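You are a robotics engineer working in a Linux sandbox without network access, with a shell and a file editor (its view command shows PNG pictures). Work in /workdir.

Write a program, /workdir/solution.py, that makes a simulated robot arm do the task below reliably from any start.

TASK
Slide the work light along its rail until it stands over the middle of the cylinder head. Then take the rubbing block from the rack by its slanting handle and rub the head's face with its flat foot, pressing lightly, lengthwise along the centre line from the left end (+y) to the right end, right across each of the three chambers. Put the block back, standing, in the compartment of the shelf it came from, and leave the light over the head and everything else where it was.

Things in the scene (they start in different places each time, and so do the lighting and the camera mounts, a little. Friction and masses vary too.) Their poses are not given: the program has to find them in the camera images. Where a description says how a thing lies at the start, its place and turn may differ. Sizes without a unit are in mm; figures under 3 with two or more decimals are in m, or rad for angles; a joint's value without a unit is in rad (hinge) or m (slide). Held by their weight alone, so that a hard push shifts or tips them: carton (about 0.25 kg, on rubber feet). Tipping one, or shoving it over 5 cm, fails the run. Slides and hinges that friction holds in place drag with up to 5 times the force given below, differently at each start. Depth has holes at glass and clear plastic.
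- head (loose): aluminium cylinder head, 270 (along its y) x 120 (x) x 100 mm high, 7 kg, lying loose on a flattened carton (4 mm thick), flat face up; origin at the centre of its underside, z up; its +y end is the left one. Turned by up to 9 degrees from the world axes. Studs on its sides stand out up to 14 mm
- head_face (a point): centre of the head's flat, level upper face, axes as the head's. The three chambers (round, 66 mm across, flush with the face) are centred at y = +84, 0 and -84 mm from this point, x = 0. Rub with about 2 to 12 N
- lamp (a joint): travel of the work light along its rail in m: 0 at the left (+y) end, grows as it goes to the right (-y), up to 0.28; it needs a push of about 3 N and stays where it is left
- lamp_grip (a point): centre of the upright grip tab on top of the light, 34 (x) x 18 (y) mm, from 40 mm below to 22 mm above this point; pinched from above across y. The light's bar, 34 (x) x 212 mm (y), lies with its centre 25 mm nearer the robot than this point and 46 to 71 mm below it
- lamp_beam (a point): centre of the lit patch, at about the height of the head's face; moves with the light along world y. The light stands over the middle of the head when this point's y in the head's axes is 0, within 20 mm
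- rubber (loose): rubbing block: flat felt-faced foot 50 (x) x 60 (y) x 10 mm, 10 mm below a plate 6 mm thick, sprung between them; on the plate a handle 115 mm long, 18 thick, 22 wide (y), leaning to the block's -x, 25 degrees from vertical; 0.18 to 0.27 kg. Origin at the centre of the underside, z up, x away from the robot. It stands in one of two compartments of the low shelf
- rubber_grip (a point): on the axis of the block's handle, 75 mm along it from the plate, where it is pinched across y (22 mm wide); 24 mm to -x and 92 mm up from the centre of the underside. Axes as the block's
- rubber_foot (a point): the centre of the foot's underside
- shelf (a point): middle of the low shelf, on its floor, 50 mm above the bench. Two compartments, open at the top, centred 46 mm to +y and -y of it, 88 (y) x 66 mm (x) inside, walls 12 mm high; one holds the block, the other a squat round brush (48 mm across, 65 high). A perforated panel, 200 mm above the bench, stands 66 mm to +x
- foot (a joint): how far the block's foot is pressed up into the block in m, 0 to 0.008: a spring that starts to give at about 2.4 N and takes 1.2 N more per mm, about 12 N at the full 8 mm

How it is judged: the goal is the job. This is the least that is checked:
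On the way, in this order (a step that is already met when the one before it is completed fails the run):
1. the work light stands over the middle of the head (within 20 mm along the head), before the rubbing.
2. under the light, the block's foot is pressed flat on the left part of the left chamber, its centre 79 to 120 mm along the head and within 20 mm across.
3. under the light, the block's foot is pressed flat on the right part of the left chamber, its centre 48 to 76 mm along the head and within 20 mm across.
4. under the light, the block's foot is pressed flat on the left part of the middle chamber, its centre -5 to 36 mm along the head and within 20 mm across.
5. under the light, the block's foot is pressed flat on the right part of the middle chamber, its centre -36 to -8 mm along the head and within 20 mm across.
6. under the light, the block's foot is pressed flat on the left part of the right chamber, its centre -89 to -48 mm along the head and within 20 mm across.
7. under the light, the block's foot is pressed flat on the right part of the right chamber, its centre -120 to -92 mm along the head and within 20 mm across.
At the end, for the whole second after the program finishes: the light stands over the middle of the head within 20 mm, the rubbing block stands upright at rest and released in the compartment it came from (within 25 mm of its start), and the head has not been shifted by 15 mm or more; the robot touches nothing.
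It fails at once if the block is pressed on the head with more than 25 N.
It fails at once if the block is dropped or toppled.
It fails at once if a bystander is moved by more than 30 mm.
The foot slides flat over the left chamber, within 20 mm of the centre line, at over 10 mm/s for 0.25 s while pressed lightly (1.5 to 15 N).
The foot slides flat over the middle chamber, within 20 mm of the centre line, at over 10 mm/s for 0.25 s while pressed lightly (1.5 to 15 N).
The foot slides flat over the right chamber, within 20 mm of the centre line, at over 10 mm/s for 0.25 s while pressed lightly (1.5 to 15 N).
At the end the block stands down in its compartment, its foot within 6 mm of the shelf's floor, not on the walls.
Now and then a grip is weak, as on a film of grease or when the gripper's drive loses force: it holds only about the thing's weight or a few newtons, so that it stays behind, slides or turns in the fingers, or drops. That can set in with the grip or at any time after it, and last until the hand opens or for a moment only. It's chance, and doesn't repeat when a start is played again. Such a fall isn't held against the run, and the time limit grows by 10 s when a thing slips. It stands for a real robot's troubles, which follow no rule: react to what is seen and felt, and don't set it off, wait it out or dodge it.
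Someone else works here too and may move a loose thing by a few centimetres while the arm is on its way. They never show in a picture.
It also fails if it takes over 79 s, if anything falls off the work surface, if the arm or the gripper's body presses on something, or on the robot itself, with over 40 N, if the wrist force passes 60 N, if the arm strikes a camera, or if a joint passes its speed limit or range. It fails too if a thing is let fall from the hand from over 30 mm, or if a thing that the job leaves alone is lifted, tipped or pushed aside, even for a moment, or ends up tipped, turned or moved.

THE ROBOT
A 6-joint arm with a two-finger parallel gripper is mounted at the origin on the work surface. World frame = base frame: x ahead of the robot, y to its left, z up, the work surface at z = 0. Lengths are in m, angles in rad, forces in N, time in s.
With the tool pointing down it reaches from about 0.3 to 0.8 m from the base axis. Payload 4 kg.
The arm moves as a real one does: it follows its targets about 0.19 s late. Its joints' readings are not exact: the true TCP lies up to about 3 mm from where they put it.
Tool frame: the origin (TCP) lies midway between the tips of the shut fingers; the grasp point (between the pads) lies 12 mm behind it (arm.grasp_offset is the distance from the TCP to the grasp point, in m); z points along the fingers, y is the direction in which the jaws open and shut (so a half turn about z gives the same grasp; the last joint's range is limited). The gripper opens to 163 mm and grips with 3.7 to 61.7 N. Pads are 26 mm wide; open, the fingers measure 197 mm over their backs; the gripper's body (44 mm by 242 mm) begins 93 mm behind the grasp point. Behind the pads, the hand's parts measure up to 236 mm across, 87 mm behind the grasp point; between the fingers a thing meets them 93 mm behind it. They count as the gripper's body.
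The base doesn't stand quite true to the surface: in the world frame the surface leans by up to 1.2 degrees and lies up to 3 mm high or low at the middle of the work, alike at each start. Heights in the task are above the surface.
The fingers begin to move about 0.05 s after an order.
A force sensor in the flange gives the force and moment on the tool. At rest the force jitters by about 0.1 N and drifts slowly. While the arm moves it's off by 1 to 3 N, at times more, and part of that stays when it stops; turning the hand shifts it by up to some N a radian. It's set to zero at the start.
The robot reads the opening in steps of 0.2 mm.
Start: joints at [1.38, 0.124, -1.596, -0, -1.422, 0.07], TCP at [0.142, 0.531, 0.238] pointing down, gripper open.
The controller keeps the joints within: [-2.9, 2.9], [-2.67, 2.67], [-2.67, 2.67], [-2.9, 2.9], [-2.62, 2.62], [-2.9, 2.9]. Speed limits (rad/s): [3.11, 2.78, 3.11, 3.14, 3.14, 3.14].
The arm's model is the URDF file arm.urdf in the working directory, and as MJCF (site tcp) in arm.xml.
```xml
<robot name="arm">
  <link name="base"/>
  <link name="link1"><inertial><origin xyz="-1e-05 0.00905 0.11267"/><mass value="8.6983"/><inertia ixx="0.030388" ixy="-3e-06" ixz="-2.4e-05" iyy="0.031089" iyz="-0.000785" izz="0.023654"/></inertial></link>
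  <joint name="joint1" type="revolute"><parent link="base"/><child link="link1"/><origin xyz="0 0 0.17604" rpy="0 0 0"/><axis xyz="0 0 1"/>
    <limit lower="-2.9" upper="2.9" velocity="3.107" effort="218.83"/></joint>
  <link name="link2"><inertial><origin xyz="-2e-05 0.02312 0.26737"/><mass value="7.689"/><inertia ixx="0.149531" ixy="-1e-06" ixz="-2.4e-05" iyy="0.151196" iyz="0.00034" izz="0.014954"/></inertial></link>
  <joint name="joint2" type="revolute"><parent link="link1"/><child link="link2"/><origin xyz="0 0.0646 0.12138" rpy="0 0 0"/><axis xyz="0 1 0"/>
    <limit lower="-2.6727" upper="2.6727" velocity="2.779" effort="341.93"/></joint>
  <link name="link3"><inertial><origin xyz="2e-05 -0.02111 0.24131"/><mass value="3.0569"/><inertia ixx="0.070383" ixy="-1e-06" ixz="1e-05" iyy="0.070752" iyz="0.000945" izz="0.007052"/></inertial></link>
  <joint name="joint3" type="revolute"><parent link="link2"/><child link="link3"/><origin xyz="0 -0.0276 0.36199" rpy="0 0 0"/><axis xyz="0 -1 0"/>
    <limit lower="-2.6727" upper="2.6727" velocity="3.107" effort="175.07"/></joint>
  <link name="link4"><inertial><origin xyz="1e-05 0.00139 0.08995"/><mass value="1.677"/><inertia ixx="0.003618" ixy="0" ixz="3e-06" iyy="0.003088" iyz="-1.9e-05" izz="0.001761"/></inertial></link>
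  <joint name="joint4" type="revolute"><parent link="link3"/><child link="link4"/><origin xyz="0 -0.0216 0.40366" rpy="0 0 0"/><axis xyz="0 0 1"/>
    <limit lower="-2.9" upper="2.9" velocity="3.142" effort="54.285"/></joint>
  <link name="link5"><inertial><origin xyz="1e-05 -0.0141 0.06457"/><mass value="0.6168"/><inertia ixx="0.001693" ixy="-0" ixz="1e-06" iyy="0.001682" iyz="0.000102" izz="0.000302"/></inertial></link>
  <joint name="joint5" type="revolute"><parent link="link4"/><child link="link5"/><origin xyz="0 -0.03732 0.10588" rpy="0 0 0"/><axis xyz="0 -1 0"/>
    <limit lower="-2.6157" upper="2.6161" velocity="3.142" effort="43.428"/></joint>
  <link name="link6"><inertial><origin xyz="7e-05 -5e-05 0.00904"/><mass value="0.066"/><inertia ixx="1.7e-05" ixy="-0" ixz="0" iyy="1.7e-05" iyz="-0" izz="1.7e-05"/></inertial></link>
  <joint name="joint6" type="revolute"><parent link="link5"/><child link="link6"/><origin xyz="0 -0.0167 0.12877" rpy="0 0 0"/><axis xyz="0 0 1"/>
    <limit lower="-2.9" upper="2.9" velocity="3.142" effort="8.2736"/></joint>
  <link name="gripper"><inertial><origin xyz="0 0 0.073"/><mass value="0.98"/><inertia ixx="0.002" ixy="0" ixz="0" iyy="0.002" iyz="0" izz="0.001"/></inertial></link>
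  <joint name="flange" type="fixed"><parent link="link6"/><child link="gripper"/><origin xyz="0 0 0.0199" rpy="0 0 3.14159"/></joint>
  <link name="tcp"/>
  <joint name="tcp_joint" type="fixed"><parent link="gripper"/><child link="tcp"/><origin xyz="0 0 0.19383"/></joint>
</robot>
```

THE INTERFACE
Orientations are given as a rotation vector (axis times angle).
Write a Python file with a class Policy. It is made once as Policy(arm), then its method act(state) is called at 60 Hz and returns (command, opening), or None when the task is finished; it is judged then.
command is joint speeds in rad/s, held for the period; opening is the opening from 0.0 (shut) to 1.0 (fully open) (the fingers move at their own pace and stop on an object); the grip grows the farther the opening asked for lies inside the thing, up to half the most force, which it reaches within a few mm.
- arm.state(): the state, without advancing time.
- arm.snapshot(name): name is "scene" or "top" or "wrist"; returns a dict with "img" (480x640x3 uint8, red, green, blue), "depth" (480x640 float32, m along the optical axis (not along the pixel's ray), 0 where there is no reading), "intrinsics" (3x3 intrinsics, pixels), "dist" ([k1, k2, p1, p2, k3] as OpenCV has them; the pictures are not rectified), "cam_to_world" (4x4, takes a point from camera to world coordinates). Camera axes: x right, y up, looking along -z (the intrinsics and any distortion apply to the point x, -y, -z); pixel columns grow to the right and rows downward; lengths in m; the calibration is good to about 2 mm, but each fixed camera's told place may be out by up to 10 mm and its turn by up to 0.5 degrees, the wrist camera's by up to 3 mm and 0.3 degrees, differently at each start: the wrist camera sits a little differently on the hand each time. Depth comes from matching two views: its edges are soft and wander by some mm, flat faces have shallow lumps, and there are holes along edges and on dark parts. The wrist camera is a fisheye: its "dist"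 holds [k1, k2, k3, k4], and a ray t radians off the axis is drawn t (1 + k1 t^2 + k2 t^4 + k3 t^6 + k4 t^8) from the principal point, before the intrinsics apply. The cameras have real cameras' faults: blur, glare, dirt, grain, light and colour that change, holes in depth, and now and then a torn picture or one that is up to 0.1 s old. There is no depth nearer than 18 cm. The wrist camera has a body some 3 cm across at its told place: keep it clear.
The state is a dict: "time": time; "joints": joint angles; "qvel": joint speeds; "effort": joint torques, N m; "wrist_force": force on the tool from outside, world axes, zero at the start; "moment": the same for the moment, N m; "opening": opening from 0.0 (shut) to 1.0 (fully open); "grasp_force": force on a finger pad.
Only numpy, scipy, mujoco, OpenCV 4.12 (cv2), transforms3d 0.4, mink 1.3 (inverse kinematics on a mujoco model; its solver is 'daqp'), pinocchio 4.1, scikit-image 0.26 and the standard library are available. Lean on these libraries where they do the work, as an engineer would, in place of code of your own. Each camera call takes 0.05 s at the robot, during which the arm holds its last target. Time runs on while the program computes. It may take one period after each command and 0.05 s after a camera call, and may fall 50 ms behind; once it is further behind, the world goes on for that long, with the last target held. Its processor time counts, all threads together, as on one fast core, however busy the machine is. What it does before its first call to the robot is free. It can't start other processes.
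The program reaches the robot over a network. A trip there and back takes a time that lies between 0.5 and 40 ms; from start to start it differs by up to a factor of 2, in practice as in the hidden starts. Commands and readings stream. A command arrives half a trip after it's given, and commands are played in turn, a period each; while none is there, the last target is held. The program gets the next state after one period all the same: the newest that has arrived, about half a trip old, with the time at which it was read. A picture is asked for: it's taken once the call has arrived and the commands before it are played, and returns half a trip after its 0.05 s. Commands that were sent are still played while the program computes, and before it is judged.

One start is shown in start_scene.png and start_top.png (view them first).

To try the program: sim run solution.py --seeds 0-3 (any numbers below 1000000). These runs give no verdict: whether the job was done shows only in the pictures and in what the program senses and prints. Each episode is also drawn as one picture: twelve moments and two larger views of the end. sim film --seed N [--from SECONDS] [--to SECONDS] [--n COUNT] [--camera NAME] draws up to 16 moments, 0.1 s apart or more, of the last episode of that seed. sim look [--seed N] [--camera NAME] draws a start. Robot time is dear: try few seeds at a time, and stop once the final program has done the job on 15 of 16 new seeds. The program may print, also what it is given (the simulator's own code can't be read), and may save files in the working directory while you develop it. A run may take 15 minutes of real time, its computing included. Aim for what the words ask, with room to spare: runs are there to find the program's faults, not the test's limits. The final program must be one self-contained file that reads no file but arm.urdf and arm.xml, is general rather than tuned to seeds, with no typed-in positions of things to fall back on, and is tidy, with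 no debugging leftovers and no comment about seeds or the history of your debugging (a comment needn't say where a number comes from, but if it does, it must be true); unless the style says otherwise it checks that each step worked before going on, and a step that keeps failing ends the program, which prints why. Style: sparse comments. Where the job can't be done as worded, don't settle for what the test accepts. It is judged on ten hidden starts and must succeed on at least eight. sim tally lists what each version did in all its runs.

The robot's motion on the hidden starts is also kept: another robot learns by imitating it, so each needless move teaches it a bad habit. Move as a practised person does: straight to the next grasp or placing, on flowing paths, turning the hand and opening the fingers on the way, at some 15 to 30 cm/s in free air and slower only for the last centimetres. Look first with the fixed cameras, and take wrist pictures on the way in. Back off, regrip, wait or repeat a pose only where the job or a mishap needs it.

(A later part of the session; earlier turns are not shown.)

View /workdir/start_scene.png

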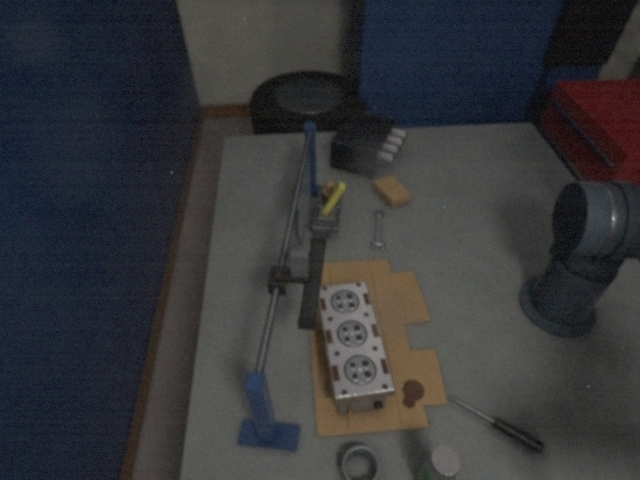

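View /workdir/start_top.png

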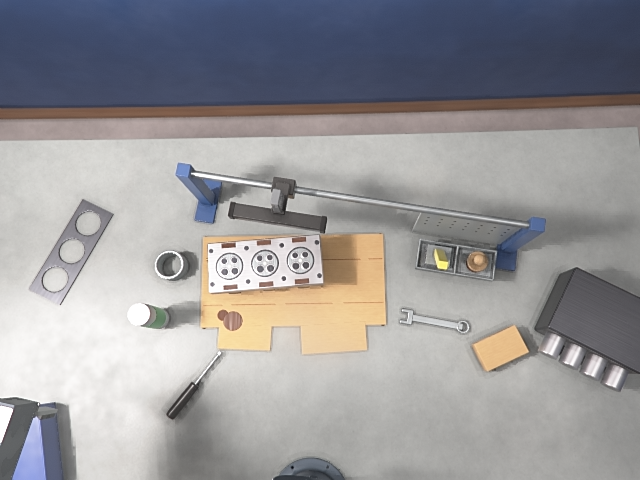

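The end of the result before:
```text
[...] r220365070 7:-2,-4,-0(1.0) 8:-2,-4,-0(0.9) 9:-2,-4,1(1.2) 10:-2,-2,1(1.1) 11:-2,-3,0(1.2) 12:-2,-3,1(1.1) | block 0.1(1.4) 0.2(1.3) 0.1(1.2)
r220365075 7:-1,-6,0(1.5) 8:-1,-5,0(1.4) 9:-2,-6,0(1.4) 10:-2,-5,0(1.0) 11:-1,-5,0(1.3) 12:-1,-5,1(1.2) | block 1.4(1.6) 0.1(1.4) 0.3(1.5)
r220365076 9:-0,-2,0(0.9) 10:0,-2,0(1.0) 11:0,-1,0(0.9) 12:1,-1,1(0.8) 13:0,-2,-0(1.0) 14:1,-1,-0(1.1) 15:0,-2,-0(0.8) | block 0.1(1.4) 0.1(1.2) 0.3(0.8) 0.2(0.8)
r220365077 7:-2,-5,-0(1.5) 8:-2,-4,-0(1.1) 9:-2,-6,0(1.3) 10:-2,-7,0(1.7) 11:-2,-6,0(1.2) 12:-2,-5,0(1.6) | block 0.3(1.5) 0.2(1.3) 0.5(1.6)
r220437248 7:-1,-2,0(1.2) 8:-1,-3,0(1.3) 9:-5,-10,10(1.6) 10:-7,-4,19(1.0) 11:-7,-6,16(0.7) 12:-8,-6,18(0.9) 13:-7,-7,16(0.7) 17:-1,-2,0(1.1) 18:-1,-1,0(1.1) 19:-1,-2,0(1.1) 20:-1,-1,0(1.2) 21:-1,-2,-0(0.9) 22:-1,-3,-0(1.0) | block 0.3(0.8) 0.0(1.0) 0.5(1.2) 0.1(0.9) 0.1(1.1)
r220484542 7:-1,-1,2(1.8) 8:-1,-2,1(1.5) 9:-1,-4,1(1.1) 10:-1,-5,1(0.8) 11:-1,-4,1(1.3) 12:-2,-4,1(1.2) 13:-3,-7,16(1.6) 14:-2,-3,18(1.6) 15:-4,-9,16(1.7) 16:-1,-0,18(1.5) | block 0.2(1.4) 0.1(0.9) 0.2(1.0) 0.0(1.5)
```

```bash
cd /workdir; PYTHONPATH=dev python - <<'E'
from ed import Ed
e=Ed()
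e.rep("def yellow_patch(view, window, far):","def yellow_patch(view, window, depth):")
e.rep('''    Overexposed cardboard is pale yellow too, so more is asked of pixels deeper than `far`."""''','''    The handle lies at about `depth`. Overexposed cardboard is pale yellow too, so more is asked of pixels
    well behind it; specks much narrower than the handle, such as its glint on the pads, are dropped."""''')
e.rep("view.depth[window] > far","view.depth[window] > depth + 0.08")
e.rep('''    count, labels = cv2.conn''','''    speck = 2 * int(0.0045 * view.k[0, 0] / depth) + 1
    mask = cv2.morphologyEx(mask, cv2.MORPH_OPEN, cv2.getStructuringElement(cv2.MORPH_ELLIPSE, (speck, speck)))
    count, labels = cv2.conn''')
e.rep("yellow_patch(view, window, (middle - view.camera[:3, 3]) @ view.camera[:3, Z] + 0.08)","yellow_patch(view, window, view.depth_of(middle))")
e.rep("yellow_patch(view, window, np.inf)","yellow_patch(view, window, view.depth_of(near))")
e.rep('''    def rays(self, pixels):''','''    def depth_of(self, point):
        return (point - self.camera[:3, 3]) @ self.camera[:3, Z]

    def rays(self, pixels):''')
e.between("    def touch_down(","        hand.free_force = hand.force(12)",'''    def touch_down(self, spot, press):
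        """Lower the foot until it presses with `press`. Returns how far above the spot, or None if it never does."""
        hand, goal = self.hand, self.hand_for(spot)
        doubt = 0.02 if self.slipped else 0.0
        start = min(goal[Z] + 0.005 + doubt, hand.goal[Z]) - goal[Z]
        yield from hand.go(goal + offset(z=start), 0.12, left=0.1, ramp=0.3)
''')
e.rep("goal[Z] - 0.013:","goal[Z] - 0.013 - doubt / 2:")
e.rep('''        if level is not None and level > 0.006:
''','''        too_high = level is not None and level > 0.006
        if too_high and not self.slipped:
''')
e.rep('''            raise Mishap("the foot came down on a wall")
        yield from self.let_go()
''','''            raise Mishap("the foot came down on a wall")
        yield from self.let_go()
        if too_high:
            self.lose_block("the block may be resting on a wall")
''')
e.save()
E
OMP_NUM_THREADS=1 python dev/t5.py; python dev/patch.py r220437248:8:h r220437248:9:h r220437248:10:h r220437248:13:h r220484542:13:h r220484542:16:h r219241660:13:h r220365077:10:h
```

View /tmp/a.png

```text
r219241660 7:-0,-3,0(1.7) 8:-0,-2,1(1.1) 9:0,-1,1(1.8) 10:0,-2,1(1.4) 11:0,-1,1(1.5) 12:-0,-2,1(1.5) 13:0,-2,1(1.4) 14:-0,-3,1(1.4) | block 0.5(1.3) 0.6(1.0) 0.5(1.0)
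r219241661 7:-0,-2,0(0.9) 8:-1,-2,-0(1.0) 9:-0,-2,0(1.1) 10:-1,-4,1(1.0) 11:-1,-3,0(1.2) 12:-0,-2,0(1.2) 13:-0,-3,0(1.1) | block 0.2(1.3) 0.1(1.3) 0.3(1.8)
r219241663 14:-0,-5,1(1.2) 15:-0,-5,1(1.2) 16:-1,-5,1(1.2) 17:-0,-5,1(1.0) 18:-0,-5,1(1.3) 19:-0,-5,1(1.2) 20:-0,-5,1(1.1) 21:-0,-5,1(1.1) | block 1.4(2.1) 1.0(1.5) 0.7(1.5)
r219241667 7:-1,-1,-1(0.9) 8:-1,-1,-1(1.1) 9:-1,-1,-0(1.3) 10:-0,-1,-0(1.5) 11:-1,-0,-0(1.5) 12:-0,-1,-0(1.1) 13:-1,-1,-0(1.1) | block 0.1(1.2) 0.0(1.2) 0.1(1.3)
r219837172 7:-1,-4,1(1.1) 8:-1,-4,0(1.1) 9:-1,-4,1(1.2) 10:-1,-3,2(1.1) 11:-1,-3,1(1.2) 12:-9,-21,1(1.4) 13:-15,-26,1(1.6) 18:-1,-1,1(1.3) 19:-1,-2,1(1.1) 20:-0,-2,1(1.1) 21:-1,-3,1(1.1) | block 0.4(1.4) 0.1(1.0) 0.1(1.3) 0.1(1.6) 0.3(1.3)
r219916123 7:-2,-3,-0(1.2) 8:-12,-26,1(1.1) 9:1,-4,7(1.4) 10:None(20.2) 11:None(17.7) 12:None(24.0) 13:None(38.2) 14:None(46.6) 15:None(43.8) 19:-2,-3,0(1.2) 20:-2,-4,0(1.3) 21:-2,-3,1(1.3) 22:-2,-3,1(1.3) 23:-2,-3,1(1.4) 24:-2,-3,1(1.2) 25:-2,-4,1(1.0) | block 0.6(1.7) 0.2(1.7) 0.3(1.3) 0.0(1.3) 0.2(1.5)
r220003987 7:-2,-3,-0(1.2) 8:-13,-25,0(0.9) 9:-3,-63,2(1.4) 10:0,-74,3(1.2) 15:-1,-4,0(1.2) 16:-1,-4,0(1.2) 17:-1,-4,1(1.2) 18:-1,-3,1(1.1) 19:-1,-4,0(1.4) 20:-1,-4,1(1.2) 21:-1,-4,1(1.1) | block 0.6(1.7) 0.2(1.7) 0.1(0.6) 0.2(1.3) 0.1(1.3)
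r220045374 7:-1,-2,0(1.3) 8:-2,-3,-0(1.5) 9:-1,-3,-0(1.2) 10:-1,-3,-0(1.1) 11:4,5,0(1.1) 12:4,4,-0(1.3) 15:-1,-0,0(1.2) 16:-1,-1,-0(1.3) 17:-1,-0,0(1.1) 18:-1,-1,-1(1.0) 19:-1,-1,-0(1.2) 20:-1,-1,-1(1.4) | block 0.0(1.1) 0.9(1.1) 0.1(1.1) 0.1(1.2)
r220099931 7:-0,-2,0(1.5) 8:0,-2,1(1.4) 9:None(4.3) 10:None(5.6) | block 0.4(1.4) 0.2(1.4)
r220130888 8:0,-2,-0(0.8) 9:-0,-2,0(1.3) 10:-0,-2,0(1.0) 11:0,-2,1(1.3) 12:-0,-3,-0(1.3) 13:-18,-33,11(1.3) 18:-1,1,1(1.3) 19:-1,1,1(1.4) 20:-1,1,1(1.3) 21:-1,0,1(1.0) | block 0.1(1.2) 0.5(1.1) 0.2(1.2) 0.7(1.1) 0.2(1.8) 0.1(1.2)
r220365070 7:-2,-4,0(1.2) 8:-2,-4,0(1.2) 9:-2,-3,1(1.5) 10:-2,-2,1(1.2) 11:-2,-3,1(1.6) 12:-2,-3,1(1.3) | block 0.0(1.3) 0.2(1.6) 0.1(1.5)
r220365075 7:-1,-6,-0(1.3) 8:-1,-5,0(1.4) 9:-2,-6,0(1.3) 10:-2,-5,1(1.0) 11:-1,-5,0(1.3) 12:-1,-5,1(1.1) | block 1.5(1.8) 0.2(1.9) 0.4(1.7)
r220365076 9:0,-2,0(1.1) 10:0,-2,0(1.2) 11:1,-1,0(1.1) 12:1,-2,1(1.0) 13:1,-1,0(1.2) 14:0,-2,0(1.3) 15:0,-2,-0(1.0) | block 0.1(1.1) 0.2(1.2) 0.2(1.1) 0.2(1.1)
r220365077 7:-2,-4,0(1.6) 8:-2,-4,-0(1.3) 9:-2,-5,0(1.4) 10:-2,-7,1(1.6) 11:-2,-6,0(1.6) 12:-2,-5,0(1.7) | block 0.3(1.8) 0.3(1.5) 0.7(1.9)
r220437248 7:-1,-2,0(1.4) 8:-1,-3,0(1.3) 9:-5,-10,11(1.4) 10:-8,-4,20(1.6) 11:-8,-5,18(1.8) 12:-8,-6,18(1.7) 13:-8,-7,18(1.9) 17:-1,-2,0(1.2) 18:-1,-1,0(1.4) 19:-1,-1,1(1.5) 20:-1,-1,0(1.5) 21:-0,-2,0(1.3) 22:-1,-2,-0(1.2) | block 0.1(0.8) 0.0(1.4) 0.6(1.3) 0.2(1.1) 0.2(1.1)
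r220484542 7:-1,-1,2(1.3) 8:-1,-2,2(1.3) 9:-1,-4,1(1.1) 10:-1,-5,2(1.2) 11:-2,-4,1(1.1) 12:-2,-4,1(1.0) 13:-3,-4,18(1.6) 14:-4,-6,18(1.7) 15:-4,-6,18(1.7) 16:-4,-5,19(1.8) | block 0.5(1.6) 0.2(1.7) 0.1(1.6) 0.0(1.8)
r220437248:8:h [-0.0007 -0.0012 -0.0026  0.      0.0038  0.    ] 0.0013386384315243482
r220437248:9:h [-0.0072 -0.0022 -0.0136  0.      0.1783  0.    ] 0.0013976650322815693
r220437248:10:h [-0.0149 -0.0044 -0.0173  0.      0.3135  0.    ] 0.0007940105335959551
r220437248:13:h [-0.0168 -0.005  -0.0214  0.      0.3039  0.    ] 0.001219684723409645
r220484542:13:h [-0.0156 -0.0033 -0.0304  0.      0.2408  0.    ] 0.0018521128176766336
r220484542:16:h [-0.0162 -0.0039 -0.0285  0.      0.2771  0.    ] 0.0013301129154197223
r219241660:13:h [ 0.0002  0.0016 -0.0018  0.      0.0257  0.    ] 0.001407118989382989
r220365077:10:h [-0.004  -0.0018 -0.0103  0.     -0.0031  0.    ] 0.0016406307657647655
```

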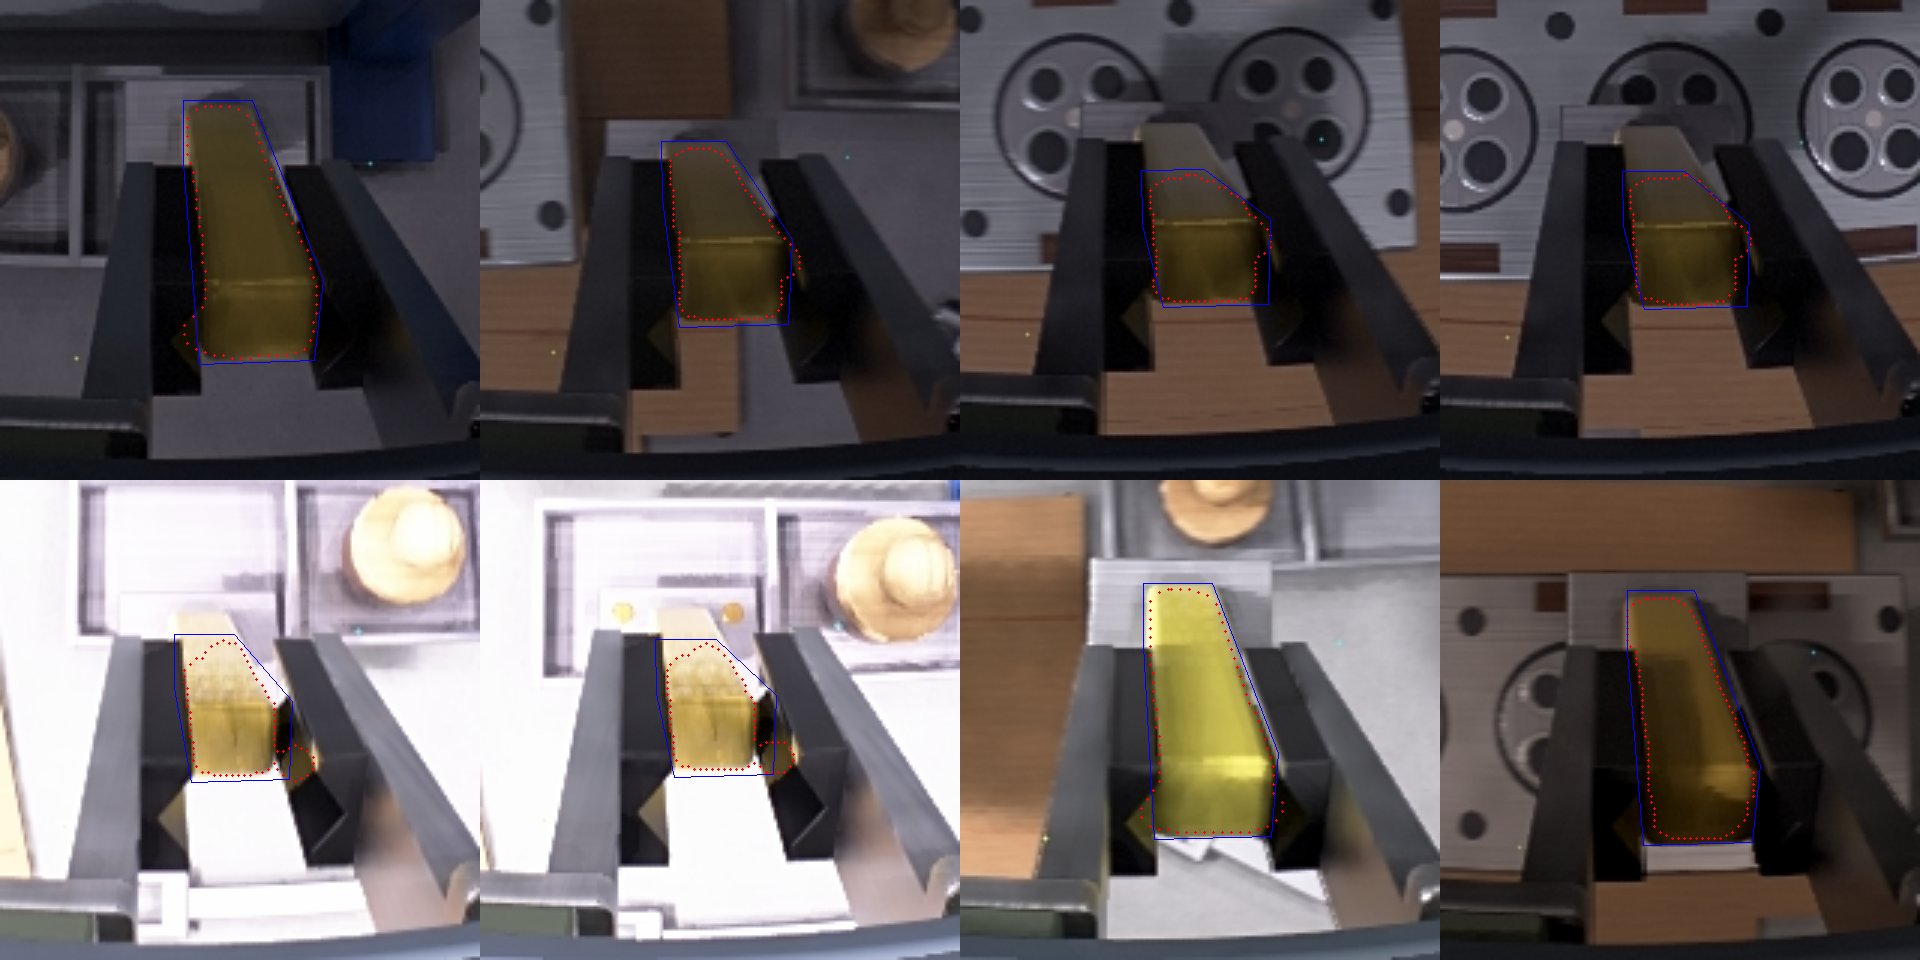

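```bash
cd /workdir; PYTHONPATH=dev python - <<'E'
from ed import Ed
e=Ed()
e.rep('''def taller_side(''','''def anchor_on_plate(view, grip):
    """Shift a grip pose so that the plate's front edge lies where depth shows it.

    Glare hides the root of a handle that has turned in the fingers, which misleads the outline."""
    block = matrix(compose(grip, FOOT))
    window = view.pixels_near(transform(block, np.array([0, 0, PLATE_TOP])), 0.07)
    if window is None:
        return grip
    local = transform(np.linalg.inv(block), view.cloud(window, step=2))
    local[:, Y] = np.abs(local[:, Y])
    local = local[(np.abs(local - [0.02, 0.02, 0.018]) < [0.04, 0.006, 0.028]).all(1)]
    if len(local) < 20:
        return grip
    local = local[np.abs(local[:, Z] - np.percentile(local[:, Z], 80)) < 0.008]
    front = np.percentile(local[:, X], 97)
    top = np.median(local[local[:, X] > front - 0.012, Z])
    return grip + offset(*block[:3, :3] @ [front - FOOT_HALF_LENGTH, 0, top - PLATE_TOP])


def taller_side(''')
e.save()
E
cat > dev/t6.py <<'E'
import sys,glob,pickle,re;sys.path.insert(0,'.')
from solution import *
def tip(g):
    f=compose(GRIP,compose(g,FOOT)); p=transform(matrix(f),np.array([.025,0,0]))*1000; return '%.0f,%.0f'%(p[0]-25,p[2])
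for r in sorted(glob.glob('data/r*')):
    D=pickle.load(open(f'{r}/log.pk','rb'));out=[]
    for l in open(f'{r}/ev'):
        m=re.search(r'#(\d+) inhand.* held \[(.*)\]',l)
        if not m: continue
        s=pickle.load(open(f'{r}/{int(m[1]):03d}.pkl','rb'));v=View(s,D['cor'][s['name']]).placed(D['mount'])
        if not out: y=float(m[2].split()[1])/1000
        g=find_grip(v,offset(y=y),[X,Z,PITCH],.08)
        out.append(m[1]+':'+('None' if g is None else tip(g)+'>'+tip(anchor_on_plate(v,g))))
    print(r[5:],'  '.join(out))
E
OMP_NUM_THREADS=1 python dev/t6.py
```

```text
r219241660 7:1,-3>-1,-2  8:-0,-2>-3,-2  9:-2,-2>-4,-2  10:-1,-3>-4,-2  11:-1,-2>-1,-2  12:-1,-2>-4,-2  13:-1,-3>-4,-2  14:-0,-3>-3,-2
r219241661 7:0,-2>-3,-1  8:1,-2>-3,-1  9:0,-2>-3,-1  10:-1,-4>-4,-1  11:0,-3>-2,-1  12:0,-3>-4,-1  13:0,-3>-3,-1
r219241663 14:0,-5>-2,-7  15:0,-5>-2,-7  16:0,-6>-3,-7  17:-0,-6>-3,-7  18:0,-5>-2,-7  19:0,-5>-3,-7  20:0,-6>-3,-7  21:0,-6>-3,-7
r219241667 7:1,-0>-1,0  8:1,-0>-2,0  9:0,-1>-3,0  10:0,-1>-4,0  11:0,-0>-1,1  12:0,-1>-4,0  13:0,-1>-3,0
r219837172 7:-0,-4>-3,-6  8:0,-5>-3,-6  9:-2,-5>-4,-6  10:-2,-5>-4,-6  11:-1,-4>-3,-6  12:-1,-24>-2,-23  13:-4,-30>-6,-28  18:-2,-2>-4,-4  19:-1,-3>-4,-4  20:-1,-3>-3,-4  21:-0,-3>-4,-4
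r219916123 7:-0,-4>-3,-4  8:-1,-29>-3,-30  9:-8,-8>-6,-37  10:None  11:None  12:None  13:None  14:None  15:None  19:-1,-4>-3,-4  20:-1,-4>-5,-4  21:-2,-5>-4,-4  22:-2,-4>-4,-4  23:-1,-4>-3,-4  24:-2,-4>-4,-4  25:-1,-5>-4,-4
r220003987 7:-0,-4>-3,-4  8:-2,-29>-5,-29  9:21,-60>22,-59  10:27,-69>28,-67  15:0,-4>-2,-4  16:0,-4>-4,-4  17:-1,-4>-4,-4  18:-1,-4>-4,-4  19:-0,-4>-3,-4  20:-1,-4>-5,-4  21:-0,-4>-3,-4
r220045374 7:-1,-3>-3,-2  8:1,-4>-1,-2  9:0,-3>-4,-2  10:0,-3>-1,-3  11:1,5>-2,6  12:2,6>-0,7  15:-1,-1>-2,-0  16:-1,-1>-2,-0  17:-1,-1>-5,-0  18:0,-1>-2,-0  19:-0,-1>-4,-0  20:0,-1>-3,-0
r220099931 7:0,-2>-1,-1  8:0,-2>-2,-1  9:None  10:None
r220130888 8:1,-1>-3,-2  9:0,-2>-2,-3  10:1,-2>-3,-2  11:-0,-3>-4,-2  12:1,-2>-3,-2  13:-20,-45>-24,-47  18:-3,-1>-4,-1  19:-3,-1>-5,-1  20:-3,-1>-5,-2  21:-2,-1>-6,-2
r220365070 7:-1,-4>-2,-4  8:-0,-4>-5,-4  9:-2,-5>-4,-4  10:-2,-4>-4,-4  11:-2,-4>-4,-4  12:-1,-4>-4,-4
r220365075 7:1,-6>-1,-5  8:1,-5>-3,-5  9:0,-6>-3,-5  10:-0,-6>-3,-5  11:1,-5>-2,-5  12:-0,-6>-3,-5
r220365076 9:1,-2>-1,-1  10:1,-2>-3,-1  11:1,-1>-2,-1  12:1,-2>-4,-1  13:1,-1>-3,-1  14:1,-2>-3,-1  15:1,-1>-2,-1
r220365077 7:-0,-4>-3,-4  8:0,-5>-3,-4  9:0,-6>-3,-4  10:0,-8>-4,-4  11:0,-7>-3,-4  12:0,-6>-3,-4
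r220437248 7:0,-2>-2,-2  8:0,-3>-2,-2  9:-18,-18>-19,-20  10:-39,-19>-24,-19  11:-36,-19>-23,-20  12:-36,-20>-23,-20  13:-35,-20>-23,-20  17:-0,-2>-2,-2  18:-1,-1>-2,-2  19:-1,-2>-3,-2  20:-1,-2>-1,-2  21:0,-2>-2,-1  22:1,-2>-3,-2
r220484542 7:-3,-3>-2,-4  8:-2,-3>-5,-4  9:-2,-5>-4,-4  10:-2,-6>-4,-4  11:-1,-5>-2,-4  12:-2,-6>-3,-4  13:-31,-16>-17,-44  14:-31,-18>-20,-43  15:-31,-18>-20,-43  16:-35,-17>-21,-43
```

```bash
cd /workdir; PYTHONPATH=dev python - <<'E'
from ed import Ed
e=Ed()
e.rep('''        return find_grip(view.placed(self.mount), self.held, [X, Z, PITCH], radius=0.08)
''','''        view = view.placed(self.mount)
        grip = find_grip(view, self.held, [X, Z, PITCH], radius=0.08)
        return None if grip is None else anchor_on_plate(view, grip)
''')
e.rep("doubt = 0.02 if self.slipped else 0.0","doubt = 0.01 if self.slipped else 0.0")
e.rep("- 0.013 - doubt / 2:","- 0.013 - doubt:")
e.save()
E
dev/ft 22 "pulse('rub',0.1,2)"; dev/ft 23 "pulse('put_back',0.45,2)"; for i in 22 23; do grep -v "top check" /tmp/ft_$i; grep inhand $(grep -o 'data/r[0-9]*' /tmp/ft_$i)/ev; done; sim tally | tail -3
```

```text
seed 22: ran (27.11 s, 0.23 s of it while the program computed)
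  peaks (forces smoothed over 0.04 s; joint_speed as a share of its limit): {'wrist_N': 17.42, 'joint_speed': 0.24}
  printed:
    rub: the block has moved in the fingers
    Done: light 2 mm from the middle, rubbed with 4.0 to 9.2 N, block 1 mm from its place.
    /workdir/data/r220912293
    0.00 survey [638.3 147.2 300.   -3.5] [548.7  17.4 104.    2.6] [ 592.7 -310.3   50.    -3.5] [ 589.8 -356.3   50.    -3.5] [ 0.  -0.  -1.5 -0.  -0.  -0.7]
    0.00 STEP slide_light light 136.3
    6.43 STEP take_block light -1.3
    10.34 STEP rub light -1.2
    11.46 STEP set_down light -1.2
    13.32 touch level -0.7
    13.51 STEP take_block light -1.2
    15.53 STEP rub light -1.2
    17.71 touch level -1.7
    17.71 stroke start
    21.31 stroke None F [3.7 6.8 9.4] y [ 106.1 -102.9] x [-0.7  1.2] z [-1.6 -4.1 -3.4 -4.3 -2.7 -2.3]
    21.68 STEP put_back light -2.3
    24.63 touch level -0.6
    24.82 STEP withdraw light -2.3
    25.52 STEP None light -2.3
    25.52 block in compartment [ 2.  -0.4  0.   0.6  0.   0. ]
    pictures 22
seed 22 drawn, picture: /workdir/pics/film_40_22.png
1 run
9.43  #7 inhand [-2.9 -1.2 -0.5  0.   0.6  0.1] held [-0.2 -1.2 -1.5  0.   0.1  0.1]
10.08  #8 inhand [-2.6 -1.2 -1.   0.   0.2  0.1] held [-0.2 -1.2 -1.5  0.   0.1  0.1]
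11.46  #9 inhand [ -7.7  -1.2 -12.7   0.   11.1   0.1] held [-0.2 -1.2 -1.5  0.   0.1  0.1]
11.46  #10 inhand [ -7.9  -1.2 -12.6   0.   11.1   0.1] held [-0.2 -1.2 -1.5  0.   0.1  0.1]
11.46  #11 inhand [ -8.3  -1.2 -12.4   0.   10.8   0.1] held [ -5.1  -1.2 -13.5   0.   11.1   0.1]
14.62  #14 inhand [ 5.2 -1.2 -3.3  0.   0.8  0. ] held [ 4.8 -1.2 -3.   0.   0.1  0. ]
15.28  #15 inhand [ 5.1 -1.2 -2.4  0.   1.9  0. ] held [ 4.8 -1.2 -3.   0.   0.1  0. ]
16.08  #16 inhand [ 6.4 -1.2 -1.8  0.   3.5  0. ] held [ 4.8 -1.2 -3.   0.   0.1  0. ]
21.31  #17 inhand [ 5.4 -1.2 -3.2  0.   0.9  0. ] held [ 4.8 -1.2 -3.   0.   0.1  0. ]
22.12  #18 inhand [ 3.2 -1.2 -2.   0.   1.2  0. ] held [ 4.8 -1.2 -3.   0.   0.1  0. ]
23.32  #19 inhand [ 1.5 -1.2 -2.3  0.  -0.   0. ] held [ 4.8 -1.2 -3.   0.   0.1  0. ]
seed 23: ran (31.01 s, 0.36 s of it while the program computed)
  peaks (forces smoothed over 0.04 s; joint_speed as a share of its limit): {'wrist_N': 32.86, 'joint_speed': 0.28}
  printed:
    put_back: the block has moved in the fingers
    take_block: the block does not come along
    set_down: the block may be resting on a wall
    Stopped: the dropped block has toppled or swung round, or is out of sight
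    /workdir/data/r220962931
    0.00 survey [655.9  69.3 300.  -10.1] [504.1  74.9 104.   -7.5] [ 565.4 -338.9   50.   -10.1] [ 573.5 -293.7   50.   -10.1] [ 0.  -0.   2.8  0.   0.  -1. ]
    0.00 STEP slide_light light 18.9
    6.07 STEP take_block light -0.5
    9.93 STEP rub light -1.8
    13.13 touch level 0.1
    13.13 stroke start
    16.80 stroke None F [5.2 6.4 8.6] y [ 106.3 -103.3] x [0.5 1.4] z [ 0.2 -1.8 -1.6 -1.8 -1.6 -1.9]
    17.18 STEP put_back light -3.0
    18.77 STEP set_down light -3.0
    20.15 touch level -5.6
    20.33 STEP withdraw light -3.0
    21.03 STEP take_block light -3.0
    24.71 STEP set_down light -2.4
    26.88 touch level 7.9
    27.07 STEP recover_block light -2.4
    pictures 37
seed 23 drawn, picture: /workdir/pics/film_41_23.png
1 run
9.01  #7 inhand [-0.5 -1.1 -2.7  0.   1.6  0. ] held [ 0.1 -1.1 -1.4  0.   0.1  0. ]
9.67  #8 inhand [-3.1 -1.1 -1.4  0.   1.5  0. ] held [ 0.1 -1.1 -1.4  0.   0.1  0. ]
11.00  #9 inhand [-3.1 -1.1 -1.5  0.   1.5  0. ] held [ 0.1 -1.1 -1.4  0.   0.1  0. ]
11.63  #10 inhand [-1.9 -1.1 -2.1  0.   1.8  0. ] held [ 0.1 -1.1 -1.4  0.   0.1  0. ]
16.80  #11 inhand [-1.2 -1.1 -2.5  0.   1.3  0. ] held [ 0.1 -1.1 -1.4  0.   0.1  0. ]
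17.58  #12 inhand [-3.1 -1.1 -1.4  0.   1.5  0. ] held [ 0.1 -1.1 -1.4  0.   0.1  0. ]
18.77  #13 inhand [ -8.6  -1.1 -42.1   0.   18.1   0. ] held [ 0.1 -1.1 -1.4  0.   0.1  0. ]
18.77  #14 inhand [-10.9  -1.1 -42.8   0.   13.    0. ] held [ 0.1 -1.1 -1.4  0.   0.1  0. ]
18.77  #15 inhand [ -7.2  -1.1 -42.8   0.   17.    0. ] held [-10.3  -1.1 -41.5   0.   13.    0. ]
18.77  #16 inhand [ -6.5  -1.1 -42.6   0.   22.7   0. ] held [-10.3  -1.1 -41.5   0.   13.    0. ]
18.77  #17 inhand [ -9.6  -1.1 -41.3   0.   22.9   0. ] held [ -5.9  -1.1 -41.3   0.   22.7   0. ]
23.33  #25 inhand [17.   0.2 -1.4  0.  34.1  0. ] held [-0.8  0.2 -1.1  0.   0.1  0. ]
24.00  #26 inhand [15.4  0.2  0.7  0.  34.3  0. ] held [-0.8  0.2 -1.1  0.   0.1  0. ]
24.00  #27 inhand [14.9  0.2  1.3  0.  34.3  0. ] held [-0.8  0.2 -1.1  0.   0.1  0. ]
24.71  #28 inhand [14.1  0.2  2.8  0.  33.9  0. ] held [ 7.9  0.2  1.6  0.  34.3  0. ]
25.33  #29 inhand [-1.   0.2  9.1  0.  22.1  0. ] held [ 7.9  0.2  1.6  0.  34.3  0. ]
25.33  #30 inhand [-5.   0.2 12.6  0.  21.4  0. ] held [ 7.9  0.2  1.6  0.  34.3  0. ]
version 19, t_22.py: 1 runs, on seeds 22; peak wrist force 17 N, highest fall 0 mm, largest shift of a thing to be left alone 2 mm
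version 20, t_23.py: 1 runs, on seeds 23; peak wrist force 33 N, highest fall 2 mm, largest shift of a thing to be left alone 192 mm
The program as it stands hasn't run.
```

```bash
cd /workdir; sed -n '/STEP set_down/,$p' data/r220962931/ev | grep -v inhand; python - <<'E'
import pickle,cv2,numpy as np
o=[]
for k in (13,17,18,20,21,23,25,26,29,31,32,34):
    s=pickle.load(open(f'data/r220962931/{k:03d}.pkl','rb'));a=cv2.resize(s['img'][170:370,220:440,::-1],None,fx=2.15,fy=2.15);cv2.putText(a,f"{k} {s['name']} {s['t']:.1f}",(5,25),0,.8,(0,0,255),2);o.append(a)
cv2.imwrite('/tmp/a.png',np.vstack([np.hstack(o[i:i+4]) for i in (0,4,8)]))
E
```

View /tmp/a.png

```text
18.77 STEP set_down light -3.0
19.35 touch start
20.15 touch level -5.6
20.33 STEP withdraw light -3.0
21.03  #18 block False [ 590.8 -300.2   50.    -5.1    0.     0. ]
21.03  #19 block False [ 588.9 -304.9   50.   -13.9    0.     0. ]
21.03  #20 block True [ 590.9 -304.7   50.   -12.7    0.     0. ]
21.03 STEP take_block light -3.0
21.43  #22 head True [504.6  75.9 104.   -8.3   0.    0. ]
21.43  #22 block True [ 589.3 -302.6   50.    -8.9    0.     0. ]
22.34  #23 block True [ 591.3 -304.1   50.   -12.9    0.     0. ]
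22.34  #23 shelf True [ 562.6 -334.9   50.   -10.1    0.     0. ]
24.71 STEP set_down light -2.4
25.53 touch start
26.88 touch level 7.9
27.07 STEP recover_block light -2.4
29.32 top check at 8.7 light -5.4 rel yaw 2.1
29.32 top check at 21.0 light -3.6 rel yaw 2.5
29.32 top check at 23.0 light -4.0 rel yaw 2.7
```

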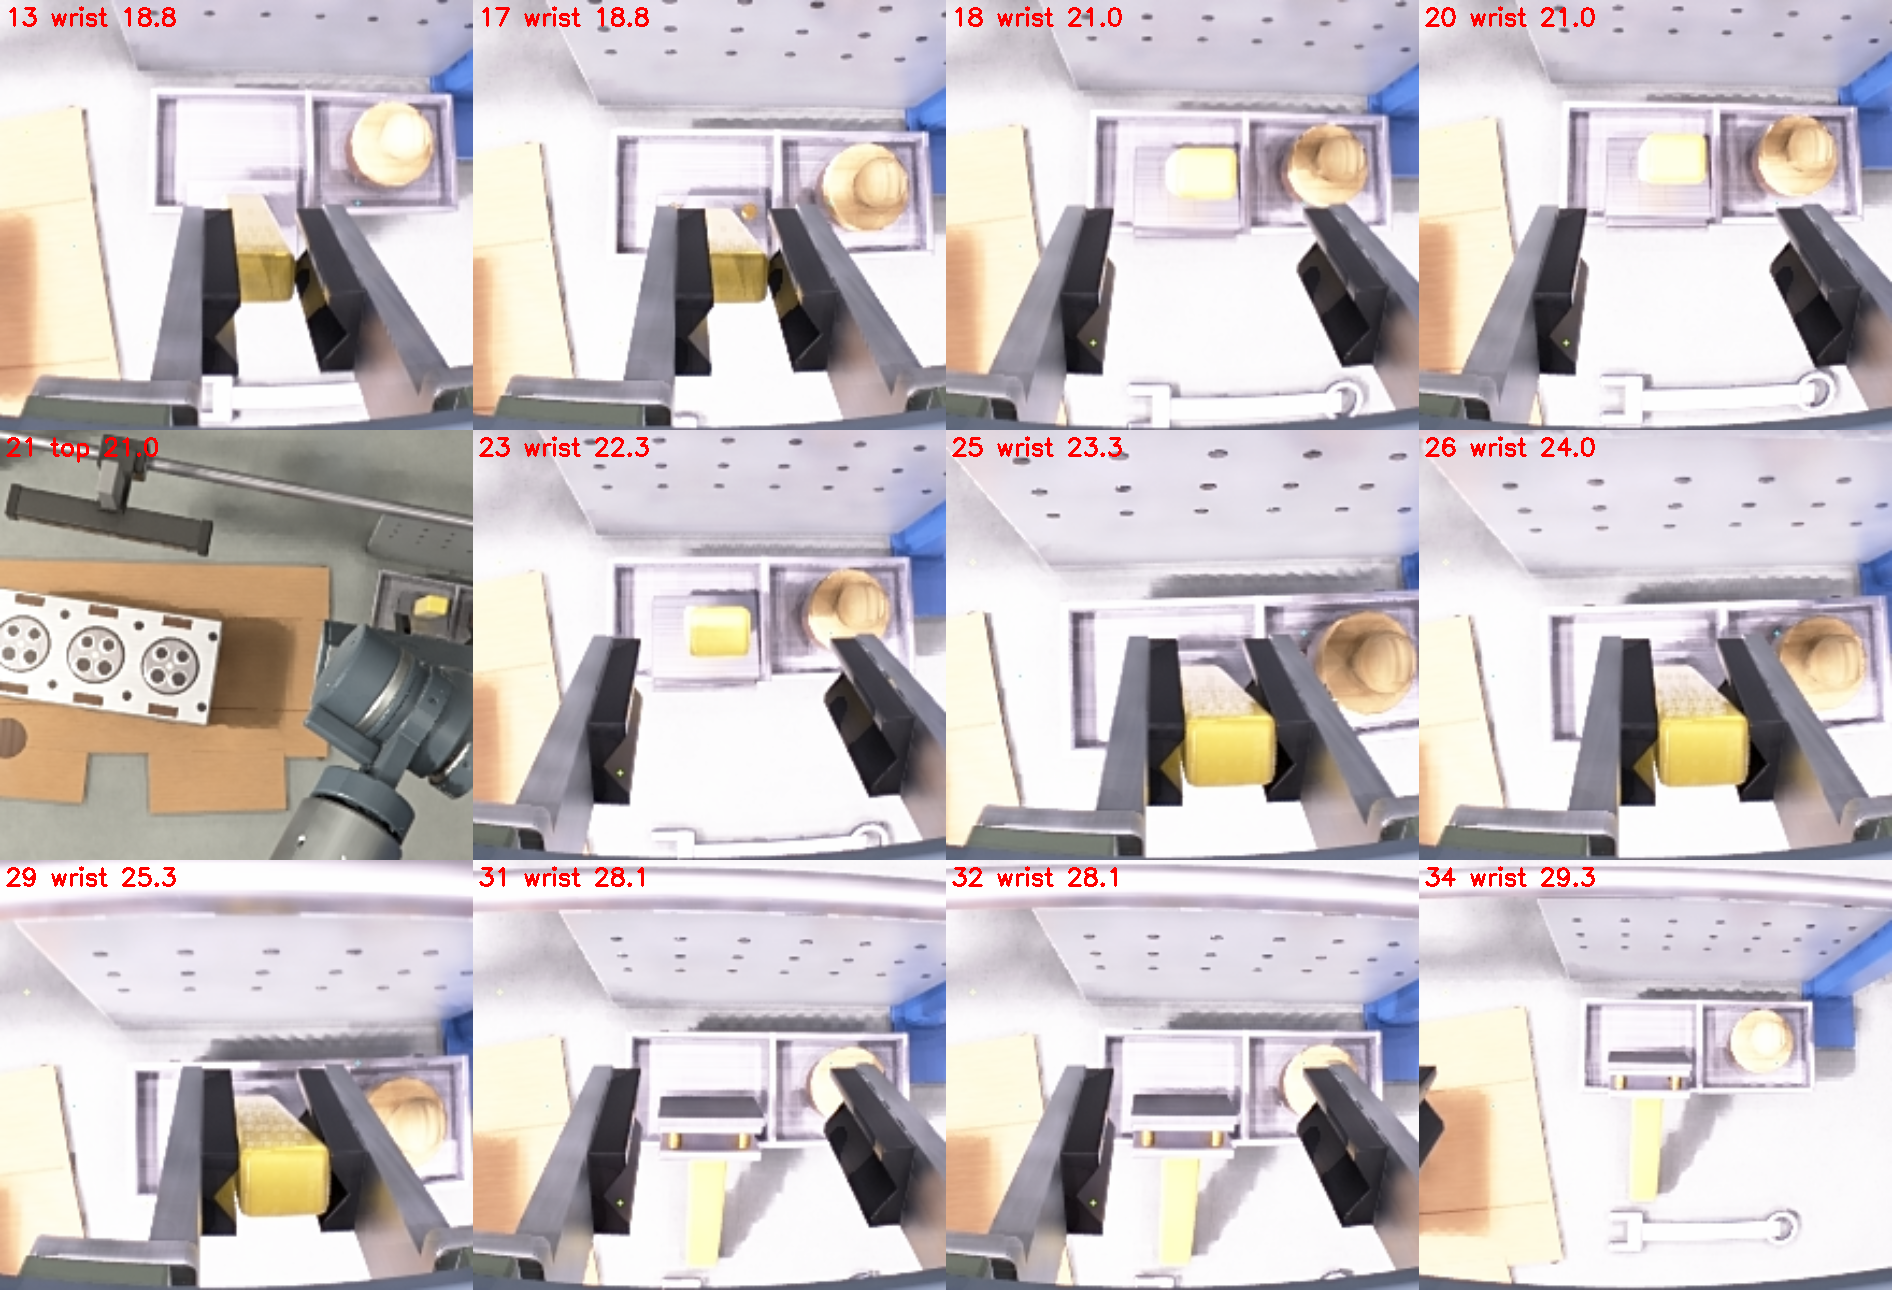

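```bash
cd /workdir; python - <<'E'
import sys,pickle;sys.path.insert(0,'.')
from solution import *
np.set_printoptions(precision=1,suppress=True)
for r,ks in (('r220962931',(18,19,20,22,23,31,34)),('r220365070',(13,)),('r220484542',(17,18))):
  D=pickle.load(open(f'data/{r}/log.pk','rb'));sh=D['things']['shelf']
  for k in ks:
    s=pickle.load(open(f'data/{r}/{k:03d}.pkl','rb'));v=View(s,D['cor'][s['name']])
    b=find_fallen_block(v,compose(sh,offset(-.03,.046))[:3])
    if b is not None: b=relative(sh,b)
    print(r,k,s['name'],None if b is None else np.r_[b[:3]*1000,np.degrees(b[3:])])
E
```

```text
r220962931 18 wrist [-25.7  31.    5.4  -0.   21.4  -3.5]
r220962931 19 wrist [-7.9 29.3  5.4  0.8 12.5 -4.2]
r220962931 20 wrist [  3.7  21.5   7.3  84.3  22.9 -10.7]
r220962931 22 wrist [-24.7  29.6   5.4   0.2  20.8  -3.7]
r220962931 23 wrist [-9.3 24.8  5.4 84.2 22.  -4.4]
r220962931 31 wrist [-58.2  51.3 -79.4 -77.9  16.5  15.6]
r220962931 34 wrist [-37.3  52.6 -70.5 -58.8   4.   30.3]
r220365070 13 wrist [-2.4 47.1 -3.  -0.9  0.2  0.6]
r220484542 17 wrist [ 4.3 43.8 -3.  -2.3  1.7  0.4]
r220484542 18 wrist [ 5.3 44.4 -2.7 -2.9  0.9  1.1]
```

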